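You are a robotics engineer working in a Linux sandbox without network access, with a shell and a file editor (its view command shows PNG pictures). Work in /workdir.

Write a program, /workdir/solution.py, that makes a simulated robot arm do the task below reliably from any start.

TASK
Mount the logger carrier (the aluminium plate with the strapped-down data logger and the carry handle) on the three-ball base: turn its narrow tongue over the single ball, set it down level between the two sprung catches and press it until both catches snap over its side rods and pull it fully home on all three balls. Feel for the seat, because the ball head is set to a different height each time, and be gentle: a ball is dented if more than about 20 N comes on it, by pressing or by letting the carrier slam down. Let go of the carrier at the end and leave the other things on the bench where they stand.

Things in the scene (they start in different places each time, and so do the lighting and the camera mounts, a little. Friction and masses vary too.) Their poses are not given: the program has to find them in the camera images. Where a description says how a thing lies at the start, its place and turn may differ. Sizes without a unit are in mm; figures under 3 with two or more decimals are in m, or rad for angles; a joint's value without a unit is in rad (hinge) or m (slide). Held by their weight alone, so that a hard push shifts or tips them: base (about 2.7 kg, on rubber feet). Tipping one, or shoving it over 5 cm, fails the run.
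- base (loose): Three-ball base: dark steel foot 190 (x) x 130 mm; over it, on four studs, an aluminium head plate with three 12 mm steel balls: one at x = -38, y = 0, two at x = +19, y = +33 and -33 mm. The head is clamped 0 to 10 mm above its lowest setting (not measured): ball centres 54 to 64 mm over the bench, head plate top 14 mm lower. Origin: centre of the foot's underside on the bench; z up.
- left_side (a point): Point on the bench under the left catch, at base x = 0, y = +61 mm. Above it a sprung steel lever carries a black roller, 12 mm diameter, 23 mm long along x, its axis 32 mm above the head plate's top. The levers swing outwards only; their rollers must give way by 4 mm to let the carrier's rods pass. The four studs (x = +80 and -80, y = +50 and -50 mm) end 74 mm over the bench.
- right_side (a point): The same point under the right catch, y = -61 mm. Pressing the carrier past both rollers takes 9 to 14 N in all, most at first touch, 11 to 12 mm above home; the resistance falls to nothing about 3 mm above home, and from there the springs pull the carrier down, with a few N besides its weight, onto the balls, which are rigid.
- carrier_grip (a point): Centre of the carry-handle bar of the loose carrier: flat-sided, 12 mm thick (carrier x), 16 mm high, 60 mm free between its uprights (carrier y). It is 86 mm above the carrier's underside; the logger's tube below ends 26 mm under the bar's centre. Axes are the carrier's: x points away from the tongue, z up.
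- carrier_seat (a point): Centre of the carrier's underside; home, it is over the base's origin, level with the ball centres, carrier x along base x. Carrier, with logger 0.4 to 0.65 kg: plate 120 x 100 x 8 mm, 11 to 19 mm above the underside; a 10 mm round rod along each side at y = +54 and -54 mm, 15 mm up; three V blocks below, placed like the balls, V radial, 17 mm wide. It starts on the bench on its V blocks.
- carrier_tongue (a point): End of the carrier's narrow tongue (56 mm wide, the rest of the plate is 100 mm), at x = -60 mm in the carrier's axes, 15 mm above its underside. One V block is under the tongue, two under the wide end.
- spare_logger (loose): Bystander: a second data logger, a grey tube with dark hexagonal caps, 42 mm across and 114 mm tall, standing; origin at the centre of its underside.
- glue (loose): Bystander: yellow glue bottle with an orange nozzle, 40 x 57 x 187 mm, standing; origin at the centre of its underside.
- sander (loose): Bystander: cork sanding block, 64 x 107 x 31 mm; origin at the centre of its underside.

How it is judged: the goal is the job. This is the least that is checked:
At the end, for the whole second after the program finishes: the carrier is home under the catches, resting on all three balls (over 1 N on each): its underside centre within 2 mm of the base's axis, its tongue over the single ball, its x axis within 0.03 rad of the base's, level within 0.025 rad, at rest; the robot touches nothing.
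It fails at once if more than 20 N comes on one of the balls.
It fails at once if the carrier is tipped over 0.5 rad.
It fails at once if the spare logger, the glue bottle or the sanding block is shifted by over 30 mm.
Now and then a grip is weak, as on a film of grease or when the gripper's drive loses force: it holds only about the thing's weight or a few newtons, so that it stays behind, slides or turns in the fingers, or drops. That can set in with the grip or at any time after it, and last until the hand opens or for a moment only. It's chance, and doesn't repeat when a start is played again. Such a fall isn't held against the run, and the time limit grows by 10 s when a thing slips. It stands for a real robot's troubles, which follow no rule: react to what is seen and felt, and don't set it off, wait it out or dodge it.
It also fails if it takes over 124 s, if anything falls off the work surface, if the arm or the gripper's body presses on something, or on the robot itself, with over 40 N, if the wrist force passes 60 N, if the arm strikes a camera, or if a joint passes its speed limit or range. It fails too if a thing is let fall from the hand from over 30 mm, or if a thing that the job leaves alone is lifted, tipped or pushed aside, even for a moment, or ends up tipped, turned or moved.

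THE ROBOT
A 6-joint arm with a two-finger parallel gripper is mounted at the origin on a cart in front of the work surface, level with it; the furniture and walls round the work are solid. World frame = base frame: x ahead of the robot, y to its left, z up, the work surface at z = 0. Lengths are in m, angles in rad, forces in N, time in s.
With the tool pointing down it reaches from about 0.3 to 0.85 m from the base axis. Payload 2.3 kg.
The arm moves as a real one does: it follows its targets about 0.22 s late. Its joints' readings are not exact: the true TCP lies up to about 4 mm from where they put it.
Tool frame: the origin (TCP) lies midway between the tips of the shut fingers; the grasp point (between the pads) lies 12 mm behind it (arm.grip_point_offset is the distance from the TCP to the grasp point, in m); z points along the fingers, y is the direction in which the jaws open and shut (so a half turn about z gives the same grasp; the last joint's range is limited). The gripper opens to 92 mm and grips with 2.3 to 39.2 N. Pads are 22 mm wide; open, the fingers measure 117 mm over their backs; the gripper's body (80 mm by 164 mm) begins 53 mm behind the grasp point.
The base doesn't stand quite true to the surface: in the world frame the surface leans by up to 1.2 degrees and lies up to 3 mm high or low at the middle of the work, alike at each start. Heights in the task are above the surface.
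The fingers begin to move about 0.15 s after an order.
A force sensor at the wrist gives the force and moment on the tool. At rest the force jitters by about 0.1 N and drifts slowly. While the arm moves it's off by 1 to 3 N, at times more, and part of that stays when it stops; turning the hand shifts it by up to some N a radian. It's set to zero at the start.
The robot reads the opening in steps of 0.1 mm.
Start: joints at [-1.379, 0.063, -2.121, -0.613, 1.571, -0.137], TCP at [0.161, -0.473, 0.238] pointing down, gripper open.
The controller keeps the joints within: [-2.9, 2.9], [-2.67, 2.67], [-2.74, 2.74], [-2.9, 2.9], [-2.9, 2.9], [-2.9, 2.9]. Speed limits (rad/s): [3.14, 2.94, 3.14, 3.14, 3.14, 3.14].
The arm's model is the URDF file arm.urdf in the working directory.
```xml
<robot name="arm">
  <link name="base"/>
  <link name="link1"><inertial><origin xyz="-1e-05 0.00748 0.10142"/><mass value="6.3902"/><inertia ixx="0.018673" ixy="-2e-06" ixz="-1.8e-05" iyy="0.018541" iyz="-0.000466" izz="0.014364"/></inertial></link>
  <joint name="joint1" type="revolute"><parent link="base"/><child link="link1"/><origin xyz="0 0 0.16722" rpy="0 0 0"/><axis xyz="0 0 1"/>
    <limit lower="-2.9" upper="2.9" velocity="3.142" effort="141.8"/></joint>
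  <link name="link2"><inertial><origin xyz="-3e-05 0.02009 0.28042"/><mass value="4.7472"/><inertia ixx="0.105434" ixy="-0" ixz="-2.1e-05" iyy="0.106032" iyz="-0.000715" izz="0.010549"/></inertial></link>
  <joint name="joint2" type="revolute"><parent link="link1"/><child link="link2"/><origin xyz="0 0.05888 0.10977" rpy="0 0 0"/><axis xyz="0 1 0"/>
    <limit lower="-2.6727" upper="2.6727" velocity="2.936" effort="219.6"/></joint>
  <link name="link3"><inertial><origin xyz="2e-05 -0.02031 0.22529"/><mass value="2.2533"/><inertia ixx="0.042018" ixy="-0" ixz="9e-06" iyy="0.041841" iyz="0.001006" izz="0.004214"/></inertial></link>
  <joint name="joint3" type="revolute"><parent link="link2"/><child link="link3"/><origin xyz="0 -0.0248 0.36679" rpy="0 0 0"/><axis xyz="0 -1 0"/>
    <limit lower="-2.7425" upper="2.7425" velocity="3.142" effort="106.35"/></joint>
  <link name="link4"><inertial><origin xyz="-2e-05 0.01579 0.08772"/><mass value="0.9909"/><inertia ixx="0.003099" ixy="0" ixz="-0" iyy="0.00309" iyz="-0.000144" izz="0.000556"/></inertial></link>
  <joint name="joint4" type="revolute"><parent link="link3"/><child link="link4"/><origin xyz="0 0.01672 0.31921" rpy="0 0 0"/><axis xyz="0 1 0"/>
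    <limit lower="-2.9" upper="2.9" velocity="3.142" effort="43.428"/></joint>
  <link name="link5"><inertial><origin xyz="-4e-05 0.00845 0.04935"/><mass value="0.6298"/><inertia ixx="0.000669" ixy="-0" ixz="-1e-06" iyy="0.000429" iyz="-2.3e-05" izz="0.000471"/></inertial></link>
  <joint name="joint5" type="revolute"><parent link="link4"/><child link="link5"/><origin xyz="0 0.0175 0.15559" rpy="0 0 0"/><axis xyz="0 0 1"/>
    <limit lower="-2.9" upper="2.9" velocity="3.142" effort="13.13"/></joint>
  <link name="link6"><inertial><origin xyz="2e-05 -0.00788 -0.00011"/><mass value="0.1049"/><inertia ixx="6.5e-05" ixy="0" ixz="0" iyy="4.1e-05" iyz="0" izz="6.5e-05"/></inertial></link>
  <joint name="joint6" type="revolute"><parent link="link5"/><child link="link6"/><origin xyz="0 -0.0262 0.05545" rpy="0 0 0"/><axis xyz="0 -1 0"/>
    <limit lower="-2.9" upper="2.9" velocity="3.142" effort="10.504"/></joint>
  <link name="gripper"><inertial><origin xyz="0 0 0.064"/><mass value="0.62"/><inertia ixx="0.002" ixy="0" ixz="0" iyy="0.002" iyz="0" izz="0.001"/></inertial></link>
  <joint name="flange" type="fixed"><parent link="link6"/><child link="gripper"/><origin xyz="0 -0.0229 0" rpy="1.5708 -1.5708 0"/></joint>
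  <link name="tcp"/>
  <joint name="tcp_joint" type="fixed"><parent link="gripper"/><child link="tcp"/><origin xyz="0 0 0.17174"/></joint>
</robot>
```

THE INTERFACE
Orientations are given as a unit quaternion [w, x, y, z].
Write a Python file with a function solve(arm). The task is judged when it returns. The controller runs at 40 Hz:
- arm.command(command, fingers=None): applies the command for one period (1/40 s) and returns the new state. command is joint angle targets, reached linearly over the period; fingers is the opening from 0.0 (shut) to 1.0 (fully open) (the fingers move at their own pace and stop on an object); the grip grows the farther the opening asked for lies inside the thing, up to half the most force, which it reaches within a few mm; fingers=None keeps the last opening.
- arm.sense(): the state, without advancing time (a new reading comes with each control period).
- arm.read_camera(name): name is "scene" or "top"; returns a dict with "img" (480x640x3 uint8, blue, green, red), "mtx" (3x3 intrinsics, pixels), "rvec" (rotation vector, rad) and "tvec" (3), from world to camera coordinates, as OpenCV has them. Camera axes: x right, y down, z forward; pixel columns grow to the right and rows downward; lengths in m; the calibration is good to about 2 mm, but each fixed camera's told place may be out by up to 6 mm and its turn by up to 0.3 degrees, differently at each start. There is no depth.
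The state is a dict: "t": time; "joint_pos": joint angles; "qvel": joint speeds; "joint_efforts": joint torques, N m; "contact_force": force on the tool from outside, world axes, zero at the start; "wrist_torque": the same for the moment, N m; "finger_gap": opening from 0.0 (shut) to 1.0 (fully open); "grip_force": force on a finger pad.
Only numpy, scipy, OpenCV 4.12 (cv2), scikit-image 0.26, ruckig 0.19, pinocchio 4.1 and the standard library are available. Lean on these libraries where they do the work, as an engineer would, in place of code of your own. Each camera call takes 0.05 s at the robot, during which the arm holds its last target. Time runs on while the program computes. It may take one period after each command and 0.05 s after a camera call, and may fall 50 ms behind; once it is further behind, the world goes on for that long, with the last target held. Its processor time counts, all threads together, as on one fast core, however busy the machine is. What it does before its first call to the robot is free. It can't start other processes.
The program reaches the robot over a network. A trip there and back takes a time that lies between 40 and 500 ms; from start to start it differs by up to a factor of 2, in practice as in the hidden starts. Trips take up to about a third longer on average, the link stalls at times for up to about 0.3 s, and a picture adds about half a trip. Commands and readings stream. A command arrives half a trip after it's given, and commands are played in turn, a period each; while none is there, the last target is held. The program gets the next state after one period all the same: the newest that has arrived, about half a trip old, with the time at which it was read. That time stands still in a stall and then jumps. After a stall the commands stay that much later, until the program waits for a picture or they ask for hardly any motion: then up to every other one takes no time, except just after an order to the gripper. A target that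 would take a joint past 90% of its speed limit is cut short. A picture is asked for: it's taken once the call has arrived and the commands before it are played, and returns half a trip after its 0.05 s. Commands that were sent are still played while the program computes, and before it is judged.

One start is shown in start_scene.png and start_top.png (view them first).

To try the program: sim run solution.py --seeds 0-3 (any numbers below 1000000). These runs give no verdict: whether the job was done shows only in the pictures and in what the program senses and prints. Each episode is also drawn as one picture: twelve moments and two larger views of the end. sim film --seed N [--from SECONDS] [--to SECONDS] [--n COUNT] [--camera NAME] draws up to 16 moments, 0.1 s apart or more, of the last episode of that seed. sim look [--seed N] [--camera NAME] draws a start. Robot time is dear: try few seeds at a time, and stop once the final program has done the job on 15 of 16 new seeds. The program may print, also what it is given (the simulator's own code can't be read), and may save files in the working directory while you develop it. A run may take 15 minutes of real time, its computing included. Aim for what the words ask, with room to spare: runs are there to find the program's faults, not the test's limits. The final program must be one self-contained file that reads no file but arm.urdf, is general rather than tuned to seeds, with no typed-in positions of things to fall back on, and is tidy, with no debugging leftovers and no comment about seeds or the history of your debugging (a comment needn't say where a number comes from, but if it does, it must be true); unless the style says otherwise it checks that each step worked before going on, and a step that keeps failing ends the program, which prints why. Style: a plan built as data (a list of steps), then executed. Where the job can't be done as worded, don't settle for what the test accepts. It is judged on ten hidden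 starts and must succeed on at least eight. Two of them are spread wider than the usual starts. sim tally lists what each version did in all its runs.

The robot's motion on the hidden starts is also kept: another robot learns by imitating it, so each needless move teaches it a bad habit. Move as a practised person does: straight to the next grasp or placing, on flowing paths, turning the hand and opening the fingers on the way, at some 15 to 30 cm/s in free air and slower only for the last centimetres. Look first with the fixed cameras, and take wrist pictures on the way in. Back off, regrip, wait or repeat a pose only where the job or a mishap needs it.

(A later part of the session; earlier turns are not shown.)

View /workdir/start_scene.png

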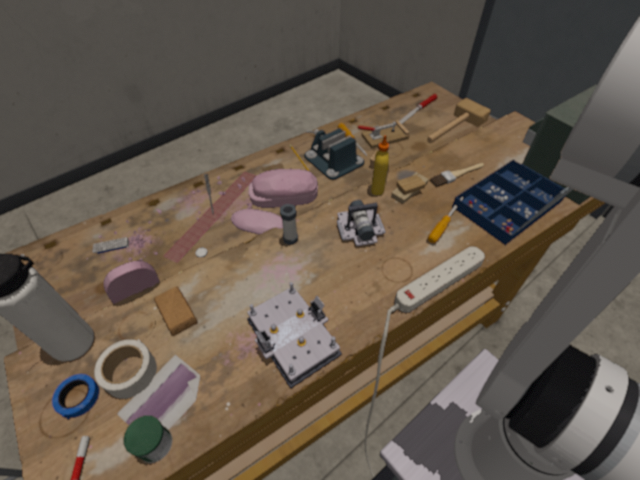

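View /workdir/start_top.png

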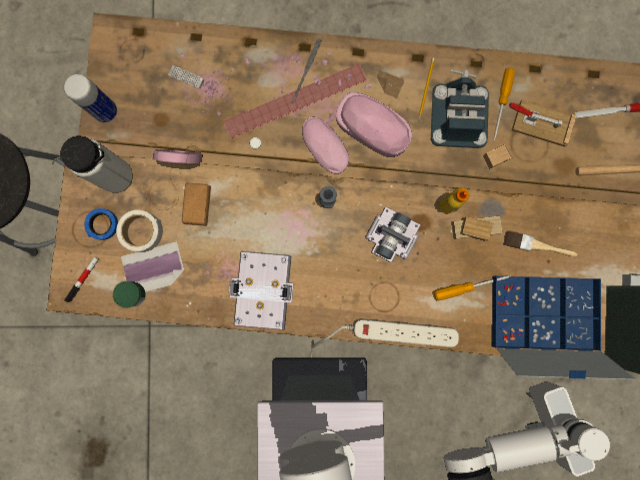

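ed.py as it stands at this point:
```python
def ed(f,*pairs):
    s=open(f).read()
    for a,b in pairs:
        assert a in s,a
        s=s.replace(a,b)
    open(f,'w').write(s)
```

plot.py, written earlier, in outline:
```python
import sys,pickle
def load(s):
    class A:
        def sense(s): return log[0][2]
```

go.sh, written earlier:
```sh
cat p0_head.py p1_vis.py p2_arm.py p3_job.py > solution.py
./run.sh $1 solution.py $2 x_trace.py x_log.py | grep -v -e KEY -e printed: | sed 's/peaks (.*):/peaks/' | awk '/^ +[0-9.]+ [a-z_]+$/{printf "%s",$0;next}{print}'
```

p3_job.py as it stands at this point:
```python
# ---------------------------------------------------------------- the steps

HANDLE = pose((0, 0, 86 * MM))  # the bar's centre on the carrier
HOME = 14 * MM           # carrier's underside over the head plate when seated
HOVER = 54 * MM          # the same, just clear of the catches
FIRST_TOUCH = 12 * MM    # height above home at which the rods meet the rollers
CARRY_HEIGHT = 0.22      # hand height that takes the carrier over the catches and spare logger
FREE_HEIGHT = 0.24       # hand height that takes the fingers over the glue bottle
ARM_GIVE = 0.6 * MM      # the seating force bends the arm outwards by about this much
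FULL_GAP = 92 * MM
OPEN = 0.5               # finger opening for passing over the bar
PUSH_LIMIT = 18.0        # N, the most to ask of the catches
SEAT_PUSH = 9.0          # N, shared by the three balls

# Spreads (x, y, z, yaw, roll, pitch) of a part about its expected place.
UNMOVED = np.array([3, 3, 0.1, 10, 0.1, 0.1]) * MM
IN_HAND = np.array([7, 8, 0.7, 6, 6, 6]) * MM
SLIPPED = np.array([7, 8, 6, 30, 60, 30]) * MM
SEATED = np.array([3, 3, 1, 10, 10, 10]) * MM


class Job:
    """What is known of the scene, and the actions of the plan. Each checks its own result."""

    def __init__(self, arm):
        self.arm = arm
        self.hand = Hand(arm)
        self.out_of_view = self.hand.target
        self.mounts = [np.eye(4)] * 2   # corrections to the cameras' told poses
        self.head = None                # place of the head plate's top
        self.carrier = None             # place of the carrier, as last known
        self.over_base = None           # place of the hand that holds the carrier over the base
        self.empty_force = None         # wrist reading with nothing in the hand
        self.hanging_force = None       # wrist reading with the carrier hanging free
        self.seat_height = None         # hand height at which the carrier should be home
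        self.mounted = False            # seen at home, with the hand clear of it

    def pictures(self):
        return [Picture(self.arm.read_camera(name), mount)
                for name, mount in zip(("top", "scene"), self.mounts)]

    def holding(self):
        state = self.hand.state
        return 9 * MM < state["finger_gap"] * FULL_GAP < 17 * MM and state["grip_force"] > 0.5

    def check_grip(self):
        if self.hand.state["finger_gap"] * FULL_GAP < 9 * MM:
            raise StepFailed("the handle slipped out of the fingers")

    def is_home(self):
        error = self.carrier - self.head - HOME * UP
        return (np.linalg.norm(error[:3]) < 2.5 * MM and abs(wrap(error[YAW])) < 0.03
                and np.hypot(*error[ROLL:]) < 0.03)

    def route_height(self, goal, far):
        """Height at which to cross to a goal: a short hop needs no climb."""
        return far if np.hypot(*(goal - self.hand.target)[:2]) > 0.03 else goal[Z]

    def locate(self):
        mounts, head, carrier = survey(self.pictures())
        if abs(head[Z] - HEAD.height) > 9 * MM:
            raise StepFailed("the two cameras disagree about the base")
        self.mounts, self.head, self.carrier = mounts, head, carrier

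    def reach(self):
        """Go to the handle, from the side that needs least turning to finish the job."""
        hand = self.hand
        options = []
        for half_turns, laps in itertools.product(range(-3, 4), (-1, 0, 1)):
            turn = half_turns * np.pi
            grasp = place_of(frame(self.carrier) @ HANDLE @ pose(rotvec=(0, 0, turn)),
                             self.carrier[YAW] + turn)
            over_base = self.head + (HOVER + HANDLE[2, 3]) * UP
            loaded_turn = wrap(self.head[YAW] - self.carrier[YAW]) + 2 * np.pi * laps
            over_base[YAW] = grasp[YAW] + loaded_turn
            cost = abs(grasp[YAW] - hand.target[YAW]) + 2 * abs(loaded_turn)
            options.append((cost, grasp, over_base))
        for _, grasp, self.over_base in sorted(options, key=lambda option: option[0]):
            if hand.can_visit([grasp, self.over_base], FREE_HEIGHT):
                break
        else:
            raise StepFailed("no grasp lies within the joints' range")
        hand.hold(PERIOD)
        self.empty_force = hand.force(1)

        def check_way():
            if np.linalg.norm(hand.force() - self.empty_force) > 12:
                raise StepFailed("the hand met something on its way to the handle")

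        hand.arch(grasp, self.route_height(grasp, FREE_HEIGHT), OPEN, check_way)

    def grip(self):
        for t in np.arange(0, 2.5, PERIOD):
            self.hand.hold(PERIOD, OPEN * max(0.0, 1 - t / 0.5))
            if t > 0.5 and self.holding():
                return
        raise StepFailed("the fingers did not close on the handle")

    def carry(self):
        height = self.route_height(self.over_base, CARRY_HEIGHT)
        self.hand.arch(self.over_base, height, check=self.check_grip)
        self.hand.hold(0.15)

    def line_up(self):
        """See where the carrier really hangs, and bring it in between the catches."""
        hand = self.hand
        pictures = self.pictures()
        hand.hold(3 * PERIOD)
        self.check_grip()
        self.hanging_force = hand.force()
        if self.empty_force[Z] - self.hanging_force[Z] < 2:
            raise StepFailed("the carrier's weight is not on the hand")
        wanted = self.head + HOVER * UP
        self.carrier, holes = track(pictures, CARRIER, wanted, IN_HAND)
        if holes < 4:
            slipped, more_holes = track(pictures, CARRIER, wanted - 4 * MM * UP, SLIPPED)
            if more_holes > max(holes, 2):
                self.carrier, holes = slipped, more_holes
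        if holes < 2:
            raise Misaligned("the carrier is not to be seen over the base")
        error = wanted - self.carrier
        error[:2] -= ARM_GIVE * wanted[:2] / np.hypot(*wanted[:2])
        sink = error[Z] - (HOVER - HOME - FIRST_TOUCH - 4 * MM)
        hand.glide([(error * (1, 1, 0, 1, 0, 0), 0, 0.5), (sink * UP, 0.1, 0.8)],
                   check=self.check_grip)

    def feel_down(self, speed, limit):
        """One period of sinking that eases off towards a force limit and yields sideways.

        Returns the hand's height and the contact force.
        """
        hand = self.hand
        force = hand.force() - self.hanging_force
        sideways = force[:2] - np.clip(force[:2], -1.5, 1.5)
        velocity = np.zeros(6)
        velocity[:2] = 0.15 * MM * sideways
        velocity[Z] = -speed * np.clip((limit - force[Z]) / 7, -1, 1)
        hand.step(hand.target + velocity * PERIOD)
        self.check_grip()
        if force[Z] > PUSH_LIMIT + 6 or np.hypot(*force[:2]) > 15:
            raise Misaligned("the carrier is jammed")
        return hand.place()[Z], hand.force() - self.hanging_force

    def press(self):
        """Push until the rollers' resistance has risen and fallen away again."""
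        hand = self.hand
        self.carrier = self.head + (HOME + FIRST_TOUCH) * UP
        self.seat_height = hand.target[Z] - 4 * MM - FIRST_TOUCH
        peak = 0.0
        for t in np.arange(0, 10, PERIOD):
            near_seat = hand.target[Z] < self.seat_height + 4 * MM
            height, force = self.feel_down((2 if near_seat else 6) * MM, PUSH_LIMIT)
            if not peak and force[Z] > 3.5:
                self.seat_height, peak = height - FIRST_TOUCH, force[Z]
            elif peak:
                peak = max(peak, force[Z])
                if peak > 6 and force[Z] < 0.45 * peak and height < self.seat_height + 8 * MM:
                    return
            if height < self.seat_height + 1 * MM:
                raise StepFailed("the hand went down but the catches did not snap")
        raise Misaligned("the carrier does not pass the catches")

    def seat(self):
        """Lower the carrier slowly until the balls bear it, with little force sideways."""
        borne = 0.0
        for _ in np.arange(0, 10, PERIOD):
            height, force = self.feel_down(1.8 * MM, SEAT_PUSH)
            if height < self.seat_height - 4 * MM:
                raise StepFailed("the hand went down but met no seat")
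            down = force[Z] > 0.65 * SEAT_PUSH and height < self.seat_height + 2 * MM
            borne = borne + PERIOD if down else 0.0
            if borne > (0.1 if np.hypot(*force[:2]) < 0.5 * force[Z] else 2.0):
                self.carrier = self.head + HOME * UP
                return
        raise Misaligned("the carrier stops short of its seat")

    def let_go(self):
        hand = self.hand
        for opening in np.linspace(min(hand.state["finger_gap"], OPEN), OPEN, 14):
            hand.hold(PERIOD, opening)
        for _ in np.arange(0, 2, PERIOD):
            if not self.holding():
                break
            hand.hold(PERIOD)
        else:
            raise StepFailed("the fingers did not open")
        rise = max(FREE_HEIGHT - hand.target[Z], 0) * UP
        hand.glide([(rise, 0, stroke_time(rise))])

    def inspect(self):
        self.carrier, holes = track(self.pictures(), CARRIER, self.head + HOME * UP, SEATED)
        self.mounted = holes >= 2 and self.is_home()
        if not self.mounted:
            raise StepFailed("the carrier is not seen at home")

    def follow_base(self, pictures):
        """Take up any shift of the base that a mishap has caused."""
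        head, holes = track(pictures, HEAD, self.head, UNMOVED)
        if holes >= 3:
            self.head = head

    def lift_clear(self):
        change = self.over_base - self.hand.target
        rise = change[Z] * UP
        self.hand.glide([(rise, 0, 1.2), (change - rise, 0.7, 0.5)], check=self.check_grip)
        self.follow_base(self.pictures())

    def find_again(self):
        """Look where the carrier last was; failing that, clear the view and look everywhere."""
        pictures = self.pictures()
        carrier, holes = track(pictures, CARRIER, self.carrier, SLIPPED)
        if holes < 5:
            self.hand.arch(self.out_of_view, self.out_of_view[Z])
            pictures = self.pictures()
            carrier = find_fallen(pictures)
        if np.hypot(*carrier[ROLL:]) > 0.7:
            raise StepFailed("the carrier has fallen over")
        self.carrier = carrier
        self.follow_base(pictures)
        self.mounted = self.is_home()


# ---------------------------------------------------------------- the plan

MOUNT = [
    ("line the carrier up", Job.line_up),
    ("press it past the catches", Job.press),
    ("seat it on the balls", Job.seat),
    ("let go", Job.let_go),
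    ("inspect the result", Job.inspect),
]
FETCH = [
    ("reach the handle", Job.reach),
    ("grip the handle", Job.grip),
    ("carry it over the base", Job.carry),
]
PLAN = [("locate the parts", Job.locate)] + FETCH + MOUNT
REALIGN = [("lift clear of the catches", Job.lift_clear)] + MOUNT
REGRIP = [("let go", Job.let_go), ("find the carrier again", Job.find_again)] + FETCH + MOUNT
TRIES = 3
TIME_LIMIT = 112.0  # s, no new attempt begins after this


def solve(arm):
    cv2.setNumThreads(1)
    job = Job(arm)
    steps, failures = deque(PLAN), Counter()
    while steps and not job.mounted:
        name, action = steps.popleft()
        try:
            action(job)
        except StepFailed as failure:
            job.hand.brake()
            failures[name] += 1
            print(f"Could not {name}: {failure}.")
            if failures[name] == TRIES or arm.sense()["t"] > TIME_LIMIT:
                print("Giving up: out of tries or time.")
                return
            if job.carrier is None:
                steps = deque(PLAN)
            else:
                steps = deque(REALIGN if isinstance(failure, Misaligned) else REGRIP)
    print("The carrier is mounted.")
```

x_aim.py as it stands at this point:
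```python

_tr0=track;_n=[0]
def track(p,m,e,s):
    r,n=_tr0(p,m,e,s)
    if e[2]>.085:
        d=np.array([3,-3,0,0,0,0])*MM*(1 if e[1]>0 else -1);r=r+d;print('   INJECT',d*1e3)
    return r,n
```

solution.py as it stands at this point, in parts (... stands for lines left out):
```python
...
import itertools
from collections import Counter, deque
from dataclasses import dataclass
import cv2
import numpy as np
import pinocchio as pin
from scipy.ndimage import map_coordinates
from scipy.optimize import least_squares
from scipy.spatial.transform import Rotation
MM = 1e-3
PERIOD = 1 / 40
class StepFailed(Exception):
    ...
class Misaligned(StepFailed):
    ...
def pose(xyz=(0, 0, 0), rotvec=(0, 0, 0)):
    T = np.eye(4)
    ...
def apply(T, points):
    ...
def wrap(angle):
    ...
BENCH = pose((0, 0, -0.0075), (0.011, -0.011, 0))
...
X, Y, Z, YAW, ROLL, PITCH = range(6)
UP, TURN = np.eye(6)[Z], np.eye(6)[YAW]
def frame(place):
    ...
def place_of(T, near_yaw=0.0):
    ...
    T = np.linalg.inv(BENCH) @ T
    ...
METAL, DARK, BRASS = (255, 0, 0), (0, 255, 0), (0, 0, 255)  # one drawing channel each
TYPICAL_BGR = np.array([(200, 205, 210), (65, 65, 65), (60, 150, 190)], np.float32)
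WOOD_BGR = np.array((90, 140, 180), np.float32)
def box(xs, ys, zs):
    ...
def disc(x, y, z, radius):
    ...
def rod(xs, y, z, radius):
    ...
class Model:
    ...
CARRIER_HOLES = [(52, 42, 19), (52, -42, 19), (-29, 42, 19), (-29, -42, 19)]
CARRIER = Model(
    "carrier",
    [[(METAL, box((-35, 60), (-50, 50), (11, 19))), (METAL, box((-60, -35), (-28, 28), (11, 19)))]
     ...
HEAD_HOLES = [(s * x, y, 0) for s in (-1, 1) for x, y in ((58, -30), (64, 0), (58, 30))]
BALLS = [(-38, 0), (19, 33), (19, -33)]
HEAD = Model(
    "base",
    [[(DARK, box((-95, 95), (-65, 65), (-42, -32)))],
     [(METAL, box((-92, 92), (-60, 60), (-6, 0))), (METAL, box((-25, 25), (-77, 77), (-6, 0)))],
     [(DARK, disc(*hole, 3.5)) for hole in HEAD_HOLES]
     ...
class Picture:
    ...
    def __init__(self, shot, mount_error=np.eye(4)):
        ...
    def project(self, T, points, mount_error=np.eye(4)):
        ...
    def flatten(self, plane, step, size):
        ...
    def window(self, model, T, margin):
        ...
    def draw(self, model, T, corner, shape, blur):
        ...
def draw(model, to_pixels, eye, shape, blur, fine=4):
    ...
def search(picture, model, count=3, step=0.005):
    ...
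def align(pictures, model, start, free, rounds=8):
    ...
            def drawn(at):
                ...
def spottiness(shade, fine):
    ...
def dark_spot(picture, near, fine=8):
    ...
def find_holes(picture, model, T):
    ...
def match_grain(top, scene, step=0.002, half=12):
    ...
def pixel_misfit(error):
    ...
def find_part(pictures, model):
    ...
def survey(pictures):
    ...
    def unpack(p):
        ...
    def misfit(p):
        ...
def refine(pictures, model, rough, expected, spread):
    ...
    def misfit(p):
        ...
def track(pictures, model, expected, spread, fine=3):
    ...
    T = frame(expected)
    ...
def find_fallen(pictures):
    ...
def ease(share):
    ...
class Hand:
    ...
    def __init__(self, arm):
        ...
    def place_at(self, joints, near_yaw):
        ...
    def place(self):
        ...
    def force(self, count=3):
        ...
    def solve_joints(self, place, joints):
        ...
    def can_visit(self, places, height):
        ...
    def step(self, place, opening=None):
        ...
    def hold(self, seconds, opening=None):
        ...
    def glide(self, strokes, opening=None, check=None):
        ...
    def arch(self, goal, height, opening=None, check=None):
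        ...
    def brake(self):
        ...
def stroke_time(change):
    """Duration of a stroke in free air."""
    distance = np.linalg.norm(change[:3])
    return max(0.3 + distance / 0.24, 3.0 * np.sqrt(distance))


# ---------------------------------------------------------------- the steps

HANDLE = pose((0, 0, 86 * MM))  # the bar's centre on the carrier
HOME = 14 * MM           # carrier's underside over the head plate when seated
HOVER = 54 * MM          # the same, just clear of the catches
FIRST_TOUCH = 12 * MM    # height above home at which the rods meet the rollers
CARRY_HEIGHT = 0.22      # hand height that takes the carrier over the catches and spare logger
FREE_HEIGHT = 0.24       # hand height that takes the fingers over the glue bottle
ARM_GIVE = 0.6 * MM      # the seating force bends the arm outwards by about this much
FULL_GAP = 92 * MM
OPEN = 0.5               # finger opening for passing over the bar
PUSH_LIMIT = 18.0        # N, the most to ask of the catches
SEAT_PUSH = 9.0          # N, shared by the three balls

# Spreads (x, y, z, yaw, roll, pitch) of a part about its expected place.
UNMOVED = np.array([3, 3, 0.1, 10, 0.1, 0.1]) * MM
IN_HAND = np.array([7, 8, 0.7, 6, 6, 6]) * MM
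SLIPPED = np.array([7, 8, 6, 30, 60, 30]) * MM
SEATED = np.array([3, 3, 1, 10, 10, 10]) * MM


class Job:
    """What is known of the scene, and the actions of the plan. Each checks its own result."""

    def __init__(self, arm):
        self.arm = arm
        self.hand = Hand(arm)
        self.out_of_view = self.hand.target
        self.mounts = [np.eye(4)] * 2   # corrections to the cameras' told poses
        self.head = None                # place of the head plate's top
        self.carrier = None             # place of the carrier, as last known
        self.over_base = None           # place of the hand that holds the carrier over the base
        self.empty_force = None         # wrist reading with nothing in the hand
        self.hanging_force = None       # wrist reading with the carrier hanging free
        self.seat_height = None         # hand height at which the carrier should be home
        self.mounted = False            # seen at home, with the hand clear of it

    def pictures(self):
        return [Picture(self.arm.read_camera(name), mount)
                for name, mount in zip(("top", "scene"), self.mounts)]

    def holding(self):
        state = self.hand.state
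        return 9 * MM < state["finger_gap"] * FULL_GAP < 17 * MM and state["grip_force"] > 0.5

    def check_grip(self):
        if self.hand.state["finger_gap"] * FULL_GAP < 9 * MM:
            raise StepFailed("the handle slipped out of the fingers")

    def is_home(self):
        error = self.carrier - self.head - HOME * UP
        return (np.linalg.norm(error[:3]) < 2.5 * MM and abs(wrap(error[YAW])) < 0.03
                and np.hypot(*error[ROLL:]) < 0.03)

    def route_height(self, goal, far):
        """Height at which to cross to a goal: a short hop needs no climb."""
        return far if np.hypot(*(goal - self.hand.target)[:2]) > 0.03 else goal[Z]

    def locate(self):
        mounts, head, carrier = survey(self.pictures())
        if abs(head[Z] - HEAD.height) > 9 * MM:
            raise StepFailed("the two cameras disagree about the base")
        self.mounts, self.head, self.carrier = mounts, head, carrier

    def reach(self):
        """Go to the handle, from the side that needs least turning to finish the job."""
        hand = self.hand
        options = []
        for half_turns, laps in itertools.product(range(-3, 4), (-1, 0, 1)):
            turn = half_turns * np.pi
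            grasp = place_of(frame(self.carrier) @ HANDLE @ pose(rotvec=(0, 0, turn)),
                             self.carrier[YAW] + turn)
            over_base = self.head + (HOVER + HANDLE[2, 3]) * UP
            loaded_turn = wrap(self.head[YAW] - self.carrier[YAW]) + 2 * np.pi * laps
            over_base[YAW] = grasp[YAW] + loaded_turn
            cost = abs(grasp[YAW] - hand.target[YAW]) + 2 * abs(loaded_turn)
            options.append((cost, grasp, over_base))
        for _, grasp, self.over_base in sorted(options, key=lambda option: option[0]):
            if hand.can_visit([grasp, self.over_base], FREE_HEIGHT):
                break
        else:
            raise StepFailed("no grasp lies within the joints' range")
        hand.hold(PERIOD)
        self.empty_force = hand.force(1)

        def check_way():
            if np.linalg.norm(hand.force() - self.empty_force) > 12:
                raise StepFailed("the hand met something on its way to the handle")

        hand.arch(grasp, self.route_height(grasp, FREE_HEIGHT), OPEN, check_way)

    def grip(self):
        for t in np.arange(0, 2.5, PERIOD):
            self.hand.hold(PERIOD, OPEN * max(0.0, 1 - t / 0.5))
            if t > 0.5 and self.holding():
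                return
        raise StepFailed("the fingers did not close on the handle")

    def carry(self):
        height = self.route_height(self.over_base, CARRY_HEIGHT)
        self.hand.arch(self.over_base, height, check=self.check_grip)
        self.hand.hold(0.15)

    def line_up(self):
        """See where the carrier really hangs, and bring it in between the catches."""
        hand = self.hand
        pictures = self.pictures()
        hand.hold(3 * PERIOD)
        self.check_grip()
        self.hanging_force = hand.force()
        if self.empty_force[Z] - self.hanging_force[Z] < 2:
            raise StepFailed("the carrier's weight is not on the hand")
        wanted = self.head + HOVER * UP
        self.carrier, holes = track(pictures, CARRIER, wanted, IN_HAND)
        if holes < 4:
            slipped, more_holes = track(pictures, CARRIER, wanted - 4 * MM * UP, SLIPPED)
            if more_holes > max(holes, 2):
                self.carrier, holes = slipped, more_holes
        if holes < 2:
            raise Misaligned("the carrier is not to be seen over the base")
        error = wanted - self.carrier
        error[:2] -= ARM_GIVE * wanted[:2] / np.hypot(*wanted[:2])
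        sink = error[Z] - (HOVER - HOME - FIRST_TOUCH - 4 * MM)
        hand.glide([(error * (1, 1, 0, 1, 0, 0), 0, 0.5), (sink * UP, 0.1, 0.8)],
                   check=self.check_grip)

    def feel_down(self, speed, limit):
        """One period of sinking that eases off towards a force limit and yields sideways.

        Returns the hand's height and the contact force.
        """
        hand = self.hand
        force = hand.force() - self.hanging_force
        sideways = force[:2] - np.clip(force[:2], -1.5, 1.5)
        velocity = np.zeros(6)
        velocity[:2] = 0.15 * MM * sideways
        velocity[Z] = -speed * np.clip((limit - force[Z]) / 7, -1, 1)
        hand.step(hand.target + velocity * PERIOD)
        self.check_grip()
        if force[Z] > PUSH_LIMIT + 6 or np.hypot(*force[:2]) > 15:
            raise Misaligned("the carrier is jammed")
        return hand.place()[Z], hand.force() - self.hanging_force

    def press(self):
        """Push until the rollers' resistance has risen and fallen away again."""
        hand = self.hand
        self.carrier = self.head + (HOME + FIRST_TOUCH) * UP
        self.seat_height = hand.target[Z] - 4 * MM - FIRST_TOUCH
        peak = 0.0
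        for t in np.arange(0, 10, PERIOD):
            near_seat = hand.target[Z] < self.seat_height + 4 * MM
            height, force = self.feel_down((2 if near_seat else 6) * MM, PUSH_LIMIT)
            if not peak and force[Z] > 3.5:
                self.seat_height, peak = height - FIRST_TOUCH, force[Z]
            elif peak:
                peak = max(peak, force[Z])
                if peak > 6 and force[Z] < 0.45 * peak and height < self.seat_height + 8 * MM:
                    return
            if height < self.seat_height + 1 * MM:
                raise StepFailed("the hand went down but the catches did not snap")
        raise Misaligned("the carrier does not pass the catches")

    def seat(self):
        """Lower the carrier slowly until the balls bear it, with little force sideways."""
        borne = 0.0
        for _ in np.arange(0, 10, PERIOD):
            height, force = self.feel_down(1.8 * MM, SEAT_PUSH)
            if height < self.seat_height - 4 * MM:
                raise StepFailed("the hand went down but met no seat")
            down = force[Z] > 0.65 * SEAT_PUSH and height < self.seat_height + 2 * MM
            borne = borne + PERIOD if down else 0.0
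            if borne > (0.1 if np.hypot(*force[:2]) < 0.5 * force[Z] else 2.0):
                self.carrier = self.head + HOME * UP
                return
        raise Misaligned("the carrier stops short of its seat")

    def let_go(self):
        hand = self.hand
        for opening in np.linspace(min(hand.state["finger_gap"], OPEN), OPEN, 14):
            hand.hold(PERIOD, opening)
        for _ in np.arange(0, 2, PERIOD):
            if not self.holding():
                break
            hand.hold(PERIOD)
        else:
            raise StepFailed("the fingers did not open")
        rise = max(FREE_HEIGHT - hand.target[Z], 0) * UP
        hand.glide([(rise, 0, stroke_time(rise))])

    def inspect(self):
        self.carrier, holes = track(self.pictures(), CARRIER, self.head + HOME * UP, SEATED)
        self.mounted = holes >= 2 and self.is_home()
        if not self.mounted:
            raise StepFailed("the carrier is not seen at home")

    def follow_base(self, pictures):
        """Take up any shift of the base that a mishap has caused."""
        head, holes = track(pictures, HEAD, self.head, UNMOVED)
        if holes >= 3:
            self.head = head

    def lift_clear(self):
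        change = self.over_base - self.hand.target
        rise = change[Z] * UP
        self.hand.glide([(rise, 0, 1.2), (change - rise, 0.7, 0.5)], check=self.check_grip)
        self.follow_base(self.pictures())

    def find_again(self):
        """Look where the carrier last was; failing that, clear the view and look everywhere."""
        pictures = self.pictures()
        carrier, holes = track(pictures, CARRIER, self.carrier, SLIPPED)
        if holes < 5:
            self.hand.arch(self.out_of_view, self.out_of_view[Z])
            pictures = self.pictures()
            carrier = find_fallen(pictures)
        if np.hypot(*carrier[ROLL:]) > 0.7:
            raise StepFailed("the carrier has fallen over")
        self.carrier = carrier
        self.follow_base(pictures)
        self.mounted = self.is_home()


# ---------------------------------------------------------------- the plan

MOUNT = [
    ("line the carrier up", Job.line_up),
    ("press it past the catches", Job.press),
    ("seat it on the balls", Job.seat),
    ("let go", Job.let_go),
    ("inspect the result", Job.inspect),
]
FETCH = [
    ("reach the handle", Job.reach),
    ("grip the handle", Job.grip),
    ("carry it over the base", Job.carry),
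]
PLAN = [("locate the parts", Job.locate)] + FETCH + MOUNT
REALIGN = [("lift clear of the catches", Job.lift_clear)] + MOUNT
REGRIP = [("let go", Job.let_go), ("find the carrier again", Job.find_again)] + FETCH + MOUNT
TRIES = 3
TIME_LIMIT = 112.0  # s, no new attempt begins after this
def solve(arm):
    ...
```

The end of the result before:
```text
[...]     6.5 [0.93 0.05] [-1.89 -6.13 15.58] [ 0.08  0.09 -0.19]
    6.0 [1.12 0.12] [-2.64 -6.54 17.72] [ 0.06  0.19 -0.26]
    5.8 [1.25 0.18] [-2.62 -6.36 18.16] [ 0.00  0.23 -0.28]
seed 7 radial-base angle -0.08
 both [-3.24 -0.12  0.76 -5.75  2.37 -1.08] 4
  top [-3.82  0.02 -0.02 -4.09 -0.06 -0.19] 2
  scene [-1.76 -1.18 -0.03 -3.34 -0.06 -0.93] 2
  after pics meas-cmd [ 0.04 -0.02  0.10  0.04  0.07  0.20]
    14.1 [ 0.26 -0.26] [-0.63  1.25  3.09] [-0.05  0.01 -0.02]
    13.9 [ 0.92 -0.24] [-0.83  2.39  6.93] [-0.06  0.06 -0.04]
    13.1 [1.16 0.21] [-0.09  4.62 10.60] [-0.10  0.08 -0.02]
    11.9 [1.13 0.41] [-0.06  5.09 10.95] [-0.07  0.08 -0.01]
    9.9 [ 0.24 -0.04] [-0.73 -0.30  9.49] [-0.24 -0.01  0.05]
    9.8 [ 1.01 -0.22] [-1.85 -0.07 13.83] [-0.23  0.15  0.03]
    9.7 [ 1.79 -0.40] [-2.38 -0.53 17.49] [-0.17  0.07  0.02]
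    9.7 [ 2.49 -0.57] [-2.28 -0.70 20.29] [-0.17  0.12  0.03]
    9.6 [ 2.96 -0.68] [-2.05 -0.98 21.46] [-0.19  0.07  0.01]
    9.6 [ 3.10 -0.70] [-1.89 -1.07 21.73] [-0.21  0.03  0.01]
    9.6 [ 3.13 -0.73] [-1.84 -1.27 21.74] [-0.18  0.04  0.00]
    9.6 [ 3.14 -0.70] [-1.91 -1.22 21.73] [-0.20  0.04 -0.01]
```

```bash
cd /workdir; python3 - <<'E'
from ed import ed
s=open('p3_job.py').read()
a=s.index('        error = wanted - self.carrier');b=s.index('    def let_go')
s=s[:a]+'''        wanted[Z] = self.head[Z] + HOME + FIRST_TOUCH + FEEL_FROM
        along = np.array([np.cos(wanted[YAW]), np.sin(wanted[YAW])])
        wanted[:2] -= ARM_GIVE * along * (along @ wanted[:2]) / np.hypot(*wanted[:2])
        in_hand = np.linalg.inv(frame(self.carrier)) @ frame(hand.target)
        change = place_of(frame(wanted) @ in_hand, hand.target[YAW]) - hand.target
        sink = change[Z] * UP
        hand.glide([(change - sink, 0, 0.55), (sink, 0.05, 0.8)], check=self.check_grip)

    def feel_down(self, speed, limit):
        """One period of sinking that eases off towards a force limit and yields sideways.

        Returns the hand's height and the contact force in the base's axes.
        """
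        hand = self.hand
        axes = pose(rotvec=(0, 0, self.head[YAW]))[:3, :3]
        height, force = hand.place()[Z], (hand.force() - self.hanging_force) @ axes
        self.check_grip()
        if force[Z] > JAM_FORCE or np.hypot(*force[:2]) > 12:
            raise Misaligned("the carrier is jammed")
        slack = np.array([1.5, 0.4])
        sideways = np.array([0.12, 0.2]) * MM * (force[:2] - np.clip(force[:2], -slack, slack))
        downwards = speed * np.clip(1.5 * (1 - force[Z] / limit), -0.15, 1)
        hand.step(hand.target + np.pad(axes @ (*sideways, -downwards), (0, 3)) * PERIOD)
        return height, force

    def centre(self):
        """Rest the rods lightly on the rollers and yield until both bear alike.

        Pressed off centre, the carrier would roll in the fingers and pass one catch only.
        """
        lowest = self.hand.target[Z] - FEEL_FROM - 6 * MM
        for _ in np.arange(0, 12, PERIOD):
            height, force = self.feel_down(2.5 * MM, REST_PUSH)
            if height < lowest:
                raise StepFailed("the hand went down but met no rollers")
            if force[Z] > 0.7 * REST_PUSH and abs(force[Y]) < 0.2 * force[Z]:
                self.seat_height = height - FIRST_TOUCH
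                self.carrier = self.head + (HOME + FIRST_TOUCH) * UP
                return
        raise Misaligned("the carrier does not settle between the catches")

    def press(self):
        """Push until the rollers' resistance has risen and fallen away again."""
        peak = 0.0
        for _ in np.arange(0, 8, PERIOD):
            near_seat = self.hand.target[Z] < self.seat_height + 3 * MM
            height, force = self.feel_down((2 if near_seat else 6) * MM, CATCH_PUSH)
            peak, to_go = max(peak, force[Z]), height - self.seat_height
            if peak > 7 and force[Z] < 0.4 * peak and to_go < 7 * MM:
                return
            if to_go < (1 if peak > 7 else 7) * MM:
                raise StepFailed("the hand went down but the catches did not snap")
        raise Misaligned("the carrier does not pass the catches")

    def seat(self):
        """Lower the carrier slowly until the balls bear it, with little force sideways."""
        self.carrier = self.head + HOME * UP
        borne = 0.0
        for _ in np.arange(0, 10, PERIOD):
            height, force = self.feel_down(1.6 * MM, SEAT_PUSH)
            if height < self.seat_height - 4 * MM:
                raise StepFailed("the hand went down but met no seat")
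            down = force[Z] > 0.7 * SEAT_PUSH and height < self.seat_height + 1.5 * MM
            borne = borne + PERIOD if down else 0.0
            if borne > (0.05 if np.hypot(*force[:2]) < 0.6 * force[Z] else 2.0):
                return
        raise Misaligned("the carrier stops short of its seat")

'''+s[b:]
a=s.index('    def lift_clear');b=s.index('    def find_again')
s=s[:a]+'''    def put_back(self):
        """Set the carrier down where it first stood, to take it afresh and level."""
        hand = self.hand
        self.carrier = self.first_stand
        goal = self.first_stand + (HANDLE[2, 3] + 15 * MM) * UP
        goal[YAW] = self.over_base[YAW] + wrap(self.first_stand[YAW] - self.head[YAW])
        if not hand.can_visit([goal], CARRY_HEIGHT):
            goal[YAW] -= 2 * np.pi * np.sign(goal[YAW] - self.over_base[YAW])
        hand.glide([((self.over_base[Z] - hand.target[Z]) * UP, 0, 1.0)], check=self.check_grip)
        hand.arch(goal, CARRY_HEIGHT, check=self.check_grip)
        for _ in np.arange(0, 10, PERIOD):
            hand.step(hand.target - 3 * MM * PERIOD * UP)
            if hand.force(6)[Z] - self.hanging_force[Z] > 3 and hand.place()[Z] < goal[Z] + 3 * MM:
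                return
        raise StepFailed("the bench was not felt")

'''+s[b:]
open('p3_job.py','w').write(s)
ed('p3_job.py',('''PUSH_LIMIT = 18.0        # N, the most to ask of the catches
SEAT_PUSH = 9.0          # N, shared by the three balls
''','''REST_PUSH = 6.0          # N, too little to open the catches
CATCH_PUSH = 20.0        # N, the press slows as it nears this
JAM_FORCE = 17.0         # N, more than the catches ever take
SEAT_PUSH = 8.0          # N, shared by the three balls
'''),('ARM_GIVE = 0.6','ARM_GIVE = 1.3'),('CARRY_HEIGHT = ','FEEL_FROM = 2.5 * MM     # height above that at which the slow descent begins\nCARRY_HEIGHT = '),
('[7, 8, 0.7, 6, 6, 6]','[7, 8, 1.5, 5, 6, 6]'),
('''REALIGN = [("lift clear of the catches", Job.lift_clear)] + MOUNT
''',''),('TRIES = 3','REALIGN = [("put the carrier back", Job.put_back)] + REGRIP\nTRIES = 3'),
('mounts, head, carrier\n','mounts, head, carrier\n        self.first_stand = carrier\n'),
('        self.over_base = None ','        self.first_stand = None         # place of the carrier at the start\n        self.over_base = None '))
ed('x_aim.py',('if e[2]>.085:','if e[2]>.085 and not _n[0]:\n        _n[0]=1'))
E
rm plot.png; bash go.sh 8; bash go.sh 6-7 x_aim.py;  python3 plot.py centre b 8 6 7
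```

View /workdir/plot.png

```text
seed 8: stopped at 11.97 s: the program stopped with an error, or used up its computing time (11.97 s, 1.0 s of it while the program computed)
  peaks {'wrist_N': 6.11, 'joint_speed': 0.61}
    Traceback (most recent call last):
      File "/workdir/trial.py", line 820, in solve
        try: _solve(r)
             ~~~~~~^^^
      File "/workdir/trial.py", line 779, in solve
        action(job)
        ~~~~~~^^^^^
      File "/workdir/trial.py", line 796, in g
        r=f(job)
      File "/workdir/trial.py", line 672, in press
        near_seat = self.hand.target[Z] < self.seat_height + 3 * MM
                                          ~~~~~~~~~~~~~~~~~^~~~~~~~
    TypeError: unsupported operand type(s) for +: 'NoneType' and 'float'
    0.00 locate    2.20 reach [533.1 196.9  45.2 202.4   0.    0. ] [ 483.5 -203.9    0.  -938.5    0.     0. ]
    5.08 grip    6.20 carry    9.02 line_up       track carrier 0.0015 [-0.1 -1.2 -1.2 -1.  -0.5  1.2] 3
       track carrier 0.006 [  1.3  -2.3  -0.  -13.4 -13.4  11.2] 5
    11.71 pressseed 8 drawn, picture: /workdir/pics/film_25_8.png
1 run
seed 6: stopped at 11.77 s: the program stopped with an error, or used up its computing time (11.77 s, 0.96 s of it while the program computed)
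  peaks {'wrist_N': 5.89, 'joint_speed': 0.26}
    Traceback (most recent call last):
      File "/workdir/trial.py", line 828, in solve
        try: _solve(r)
             ~~~~~~^^^
      File "/workdir/trial.py", line 779, in solve
        action(job)
        ~~~~~~^^^^^
      File "/workdir/trial.py", line 804, in g
        r=f(job)
      File "/workdir/trial.py", line 672, in press
        near_seat = self.hand.target[Z] < self.seat_height + 3 * MM
                                          ~~~~~~~~~~~~~~~~~^~~~~~~~
    TypeError: unsupported operand type(s) for +: 'NoneType' and 'float'
    0.00 locate    2.13 reach [506.3 252.4  42.6 -85.8   0.    0. ] [  559.2  -134.6     0.  -1346.1     0.      0. ]
    5.23 grip    6.26 carry    9.05 line_up       INJECT [ 3. -3.  0.  0.  0.  0.]
       track carrier 0.0015 [ 4.7 -6.5  1.7 -0.5 -0.1  1.2] 3
       track carrier 0.006 [ 1.2 -3.4  6.6 -0.3 -1.4  7.6] 3
    11.54 pressseed 7: stopped at 12.32 s: the program stopped with an error, or used up its computing time (12.32 s, 0.83 s of it while the program computed)
  peaks {'wrist_N': 6.34, 'joint_speed': 0.38}
    Traceback (most recent call last):
      File "/workdir/trial.py", line 828, in solve
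        try: _solve(r)
             ~~~~~~^^^
      File "/workdir/trial.py", line 779, in solve
        action(job)
        ~~~~~~^^^^^
      File "/workdir/trial.py", line 804, in g
        r=f(job)
      File "/workdir/trial.py", line 672, in press
        near_seat = self.hand.target[Z] < self.seat_height + 3 * MM
                                          ~~~~~~~~~~~~~~~~~^~~~~~~~
    TypeError: unsupported operand type(s) for +: 'NoneType' and 'float'
    0.00 locate    1.73 reach [ 502.6 -138.5   46.  -192.2    0.     0. ] [ 526.9  300.9    0.  1422.8    0.     0. ]
    6.23 grip    7.18 carry    10.17 line_up       INJECT [-3.  3. -0. -0. -0. -0.]
       track carrier 0.0015 [-6.5  3.   1.7 -4.8  1.1 -1. ] 4
    12.16 pressseed 6 drawn, picture: /workdir/pics/film_27_6.png
seed 7 drawn, picture: /workdir/pics/film_27_7.png
2 run
```

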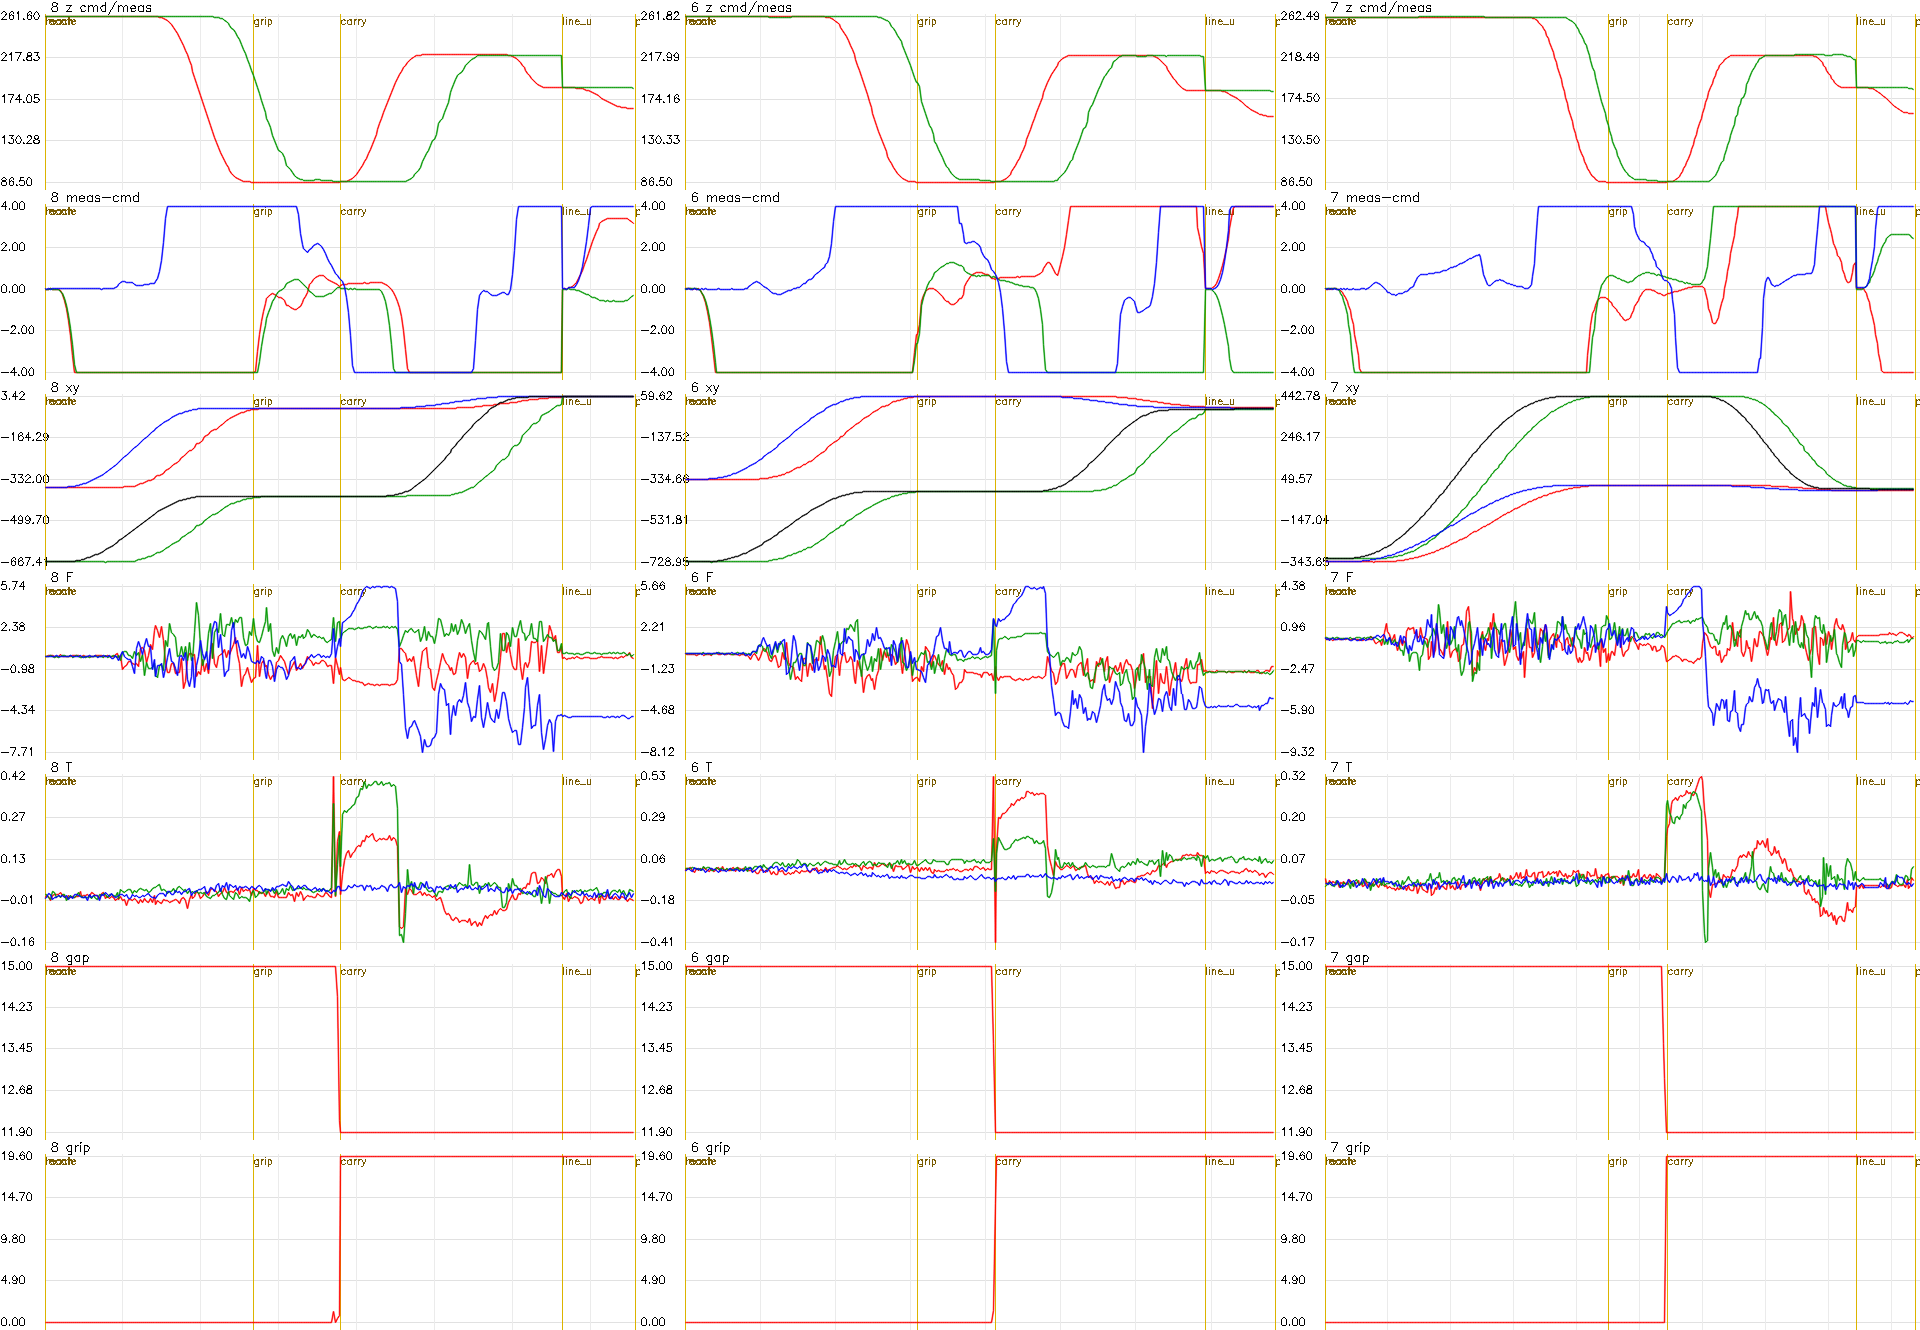

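```bash
cd /workdir; python3 - <<'E'
from ed import ed
ed('p3_job.py',('    ("press it past','    ("centre it on the rollers", Job.centre),\n    ("press it past'))
E
cat p0_head.py p1_vis.py p2_arm.py p3_job.py > solution.py
cat > t6.py <<'E'
from plot import load,sys
from solution import *
T=[]
for s in sys.argv[1:]:
    d=load(s);P=d['pics'];mo,head,car=survey([Picture(p[2]) for p in P[:2]])
    pp={n:Picture(p,mo[n=='scene']) for n,i,p in P[2:4]};pp=[pp['top'],pp['scene']];w=head+(.048 if s in('0','1') else .054)*UP
    r,n=track(pp,CARRIER,w,IN_HAND);r2,n2=track(pp,CARRIER,w-.004*UP,SLIPPED);print(s,(r-w)*1e3,n,(r2-w)*1e3,n2)
    for p in pp:
        c=p.project(frame(r),np.array([0,0,.02])).round()-32;im=cv2.resize(cv2.getRectSubPix(p.bgr,(64,64),tuple(c+31.5)),None,fx=5,fy=5,interpolation=cv2.INTER_CUBIC);im=((im.clip(0,255)/255)**.65*255).astype('u1')
        pt,px=find_holes(p,CARRIER,frame(r));print('    ',[(list((h-p.project(frame(r),q)).round(2).tolist()),round(float(dark_spot(p,h)[1]),2)) for q,h in zip(pt,px)])
        for h in px: cv2.circle(im,tuple(((h-c+.5)*5).astype(int)),12,(0,0,255))
        for h in p.project(frame(r),CARRIER.holes): cv2.circle(im,tuple(((h-c+.5)*5).astype(int)),1,(0,255,0))
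        cv2.putText(im,s,(3,15),0,.6,(0,255,255));T.append(im)
while len(T)%6:T.append(T[0]*0)
cv2.imwrite('cmp.png',np.vstack([np.hstack(T[i:i+6]) for i in range(0,len(T),6)]))
E
python3 t6.py 0 1 2 3 4 5 6 7 8
```

View /workdir/cmp.png

```text
0 [-1.66 -9.96  1.89 -1.03 -0.11  1.40] 4 [-2.08 -9.84  2.07 -0.93 -1.53 14.37] 5
     [([0.06, 0.85], 0.1), ([0.01, -0.0], 0.37), ([-0.21, -0.0], 0.34)]
     [([-0.05, -0.11], 0.18), ([0.05, -0.11], 0.14)]
1 [-0.56 -0.44  1.23 -0.92  1.10 -0.14] 3 [-0.89  0.60 -0.32 -0.24 47.48 -0.73] 3
     [([0.16, 0.3], 0.28)]
     [([0.01, -0.07], 0.13), ([-0.14, -0.11], 0.14)]
2 [-0.34 -1.79  1.91 -3.12 -0.11  1.52] 4 [ -0.64  -1.93   2.34 -14.23 -18.23  10.84] 3
     [([0.16, 0.28], 0.4), ([0.47, 0.22], 0.33)]
     [([-0.47, 0.0], 0.19), ([-0.3, -0.2], 0.19)]
3 [-1.37 -4.73 -0.01 -0.35 -0.33 -2.31] 6 [ -0.97  -4.84  -0.32   0.40  -6.36 -23.08] 6
     [([0.03, 0.14], 0.35), ([0.09, -0.08], 0.38), ([-0.3, -0.16], 0.57), ([0.08, 0.02], 0.31)]
     [([-0.16, -0.22], 0.14), ([0.26, 0.41], 0.18)]
4 [-6.02 -4.31  0.72 -3.93  1.28  0.69] 5 [ -6.09  -4.21   0.66 -10.64   0.31   8.44] 5
     [([0.21, 0.3], 0.32), ([0.42, 0.21], 0.42)]
     [([-0.1, 0.02], 0.13), ([-0.19, -0.13], 0.15), ([-0.53, 0.01], 0.12)]
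5 [-1.19  2.05  1.29  0.13  1.20  1.00] 4 [-1.38  3.40 -0.61 -1.29 60.11  8.32] 4
     [([-0.05, 0.36], 0.41), ([0.15, -0.02], 0.41), ([-0.58, -1.56], 0.23)]
     [([0.13, -0.01], 0.13), ([-0.08, -0.2], 0.12)]
6 [ 1.66 -3.53  1.66 -0.49 -0.07  1.22] 3 [ 1.16 -3.43  2.56 -0.31 -1.44  7.57] 3
     [([0.53, 0.47], 0.25), ([0.03, 0.99], 0.16), ([0.96, 0.1], 0.32)]
     [([-0.18, 0.03], 0.19), ([-0.2, -0.01], 0.18), ([-0.21, -0.22], 0.19)]
7 [-3.46 -0.01  1.66 -4.84  1.13 -0.97] 4 [ -4.28   1.00   1.46 -19.99  22.71   3.90] 4
     [([0.18, 0.44], 0.38), ([-0.31, -0.04], 0.41)]
     [([0.18, -0.12], 0.12), ([-0.31, -0.08], 0.14)]
8 [-0.12 -1.17 -1.25 -1.05 -0.47  1.16] 3 [  1.30  -2.25  -4.01 -13.44 -13.40  11.24] 5
     [([0.89, 0.01], 0.43), ([-0.74, 0.92], 0.24), ([0.82, -0.41], 0.41)]
     [([0.29, 0.05], 0.17), ([-0.17, 0.05], 0.18), ([-0.13, 0.01], 0.16)]
```

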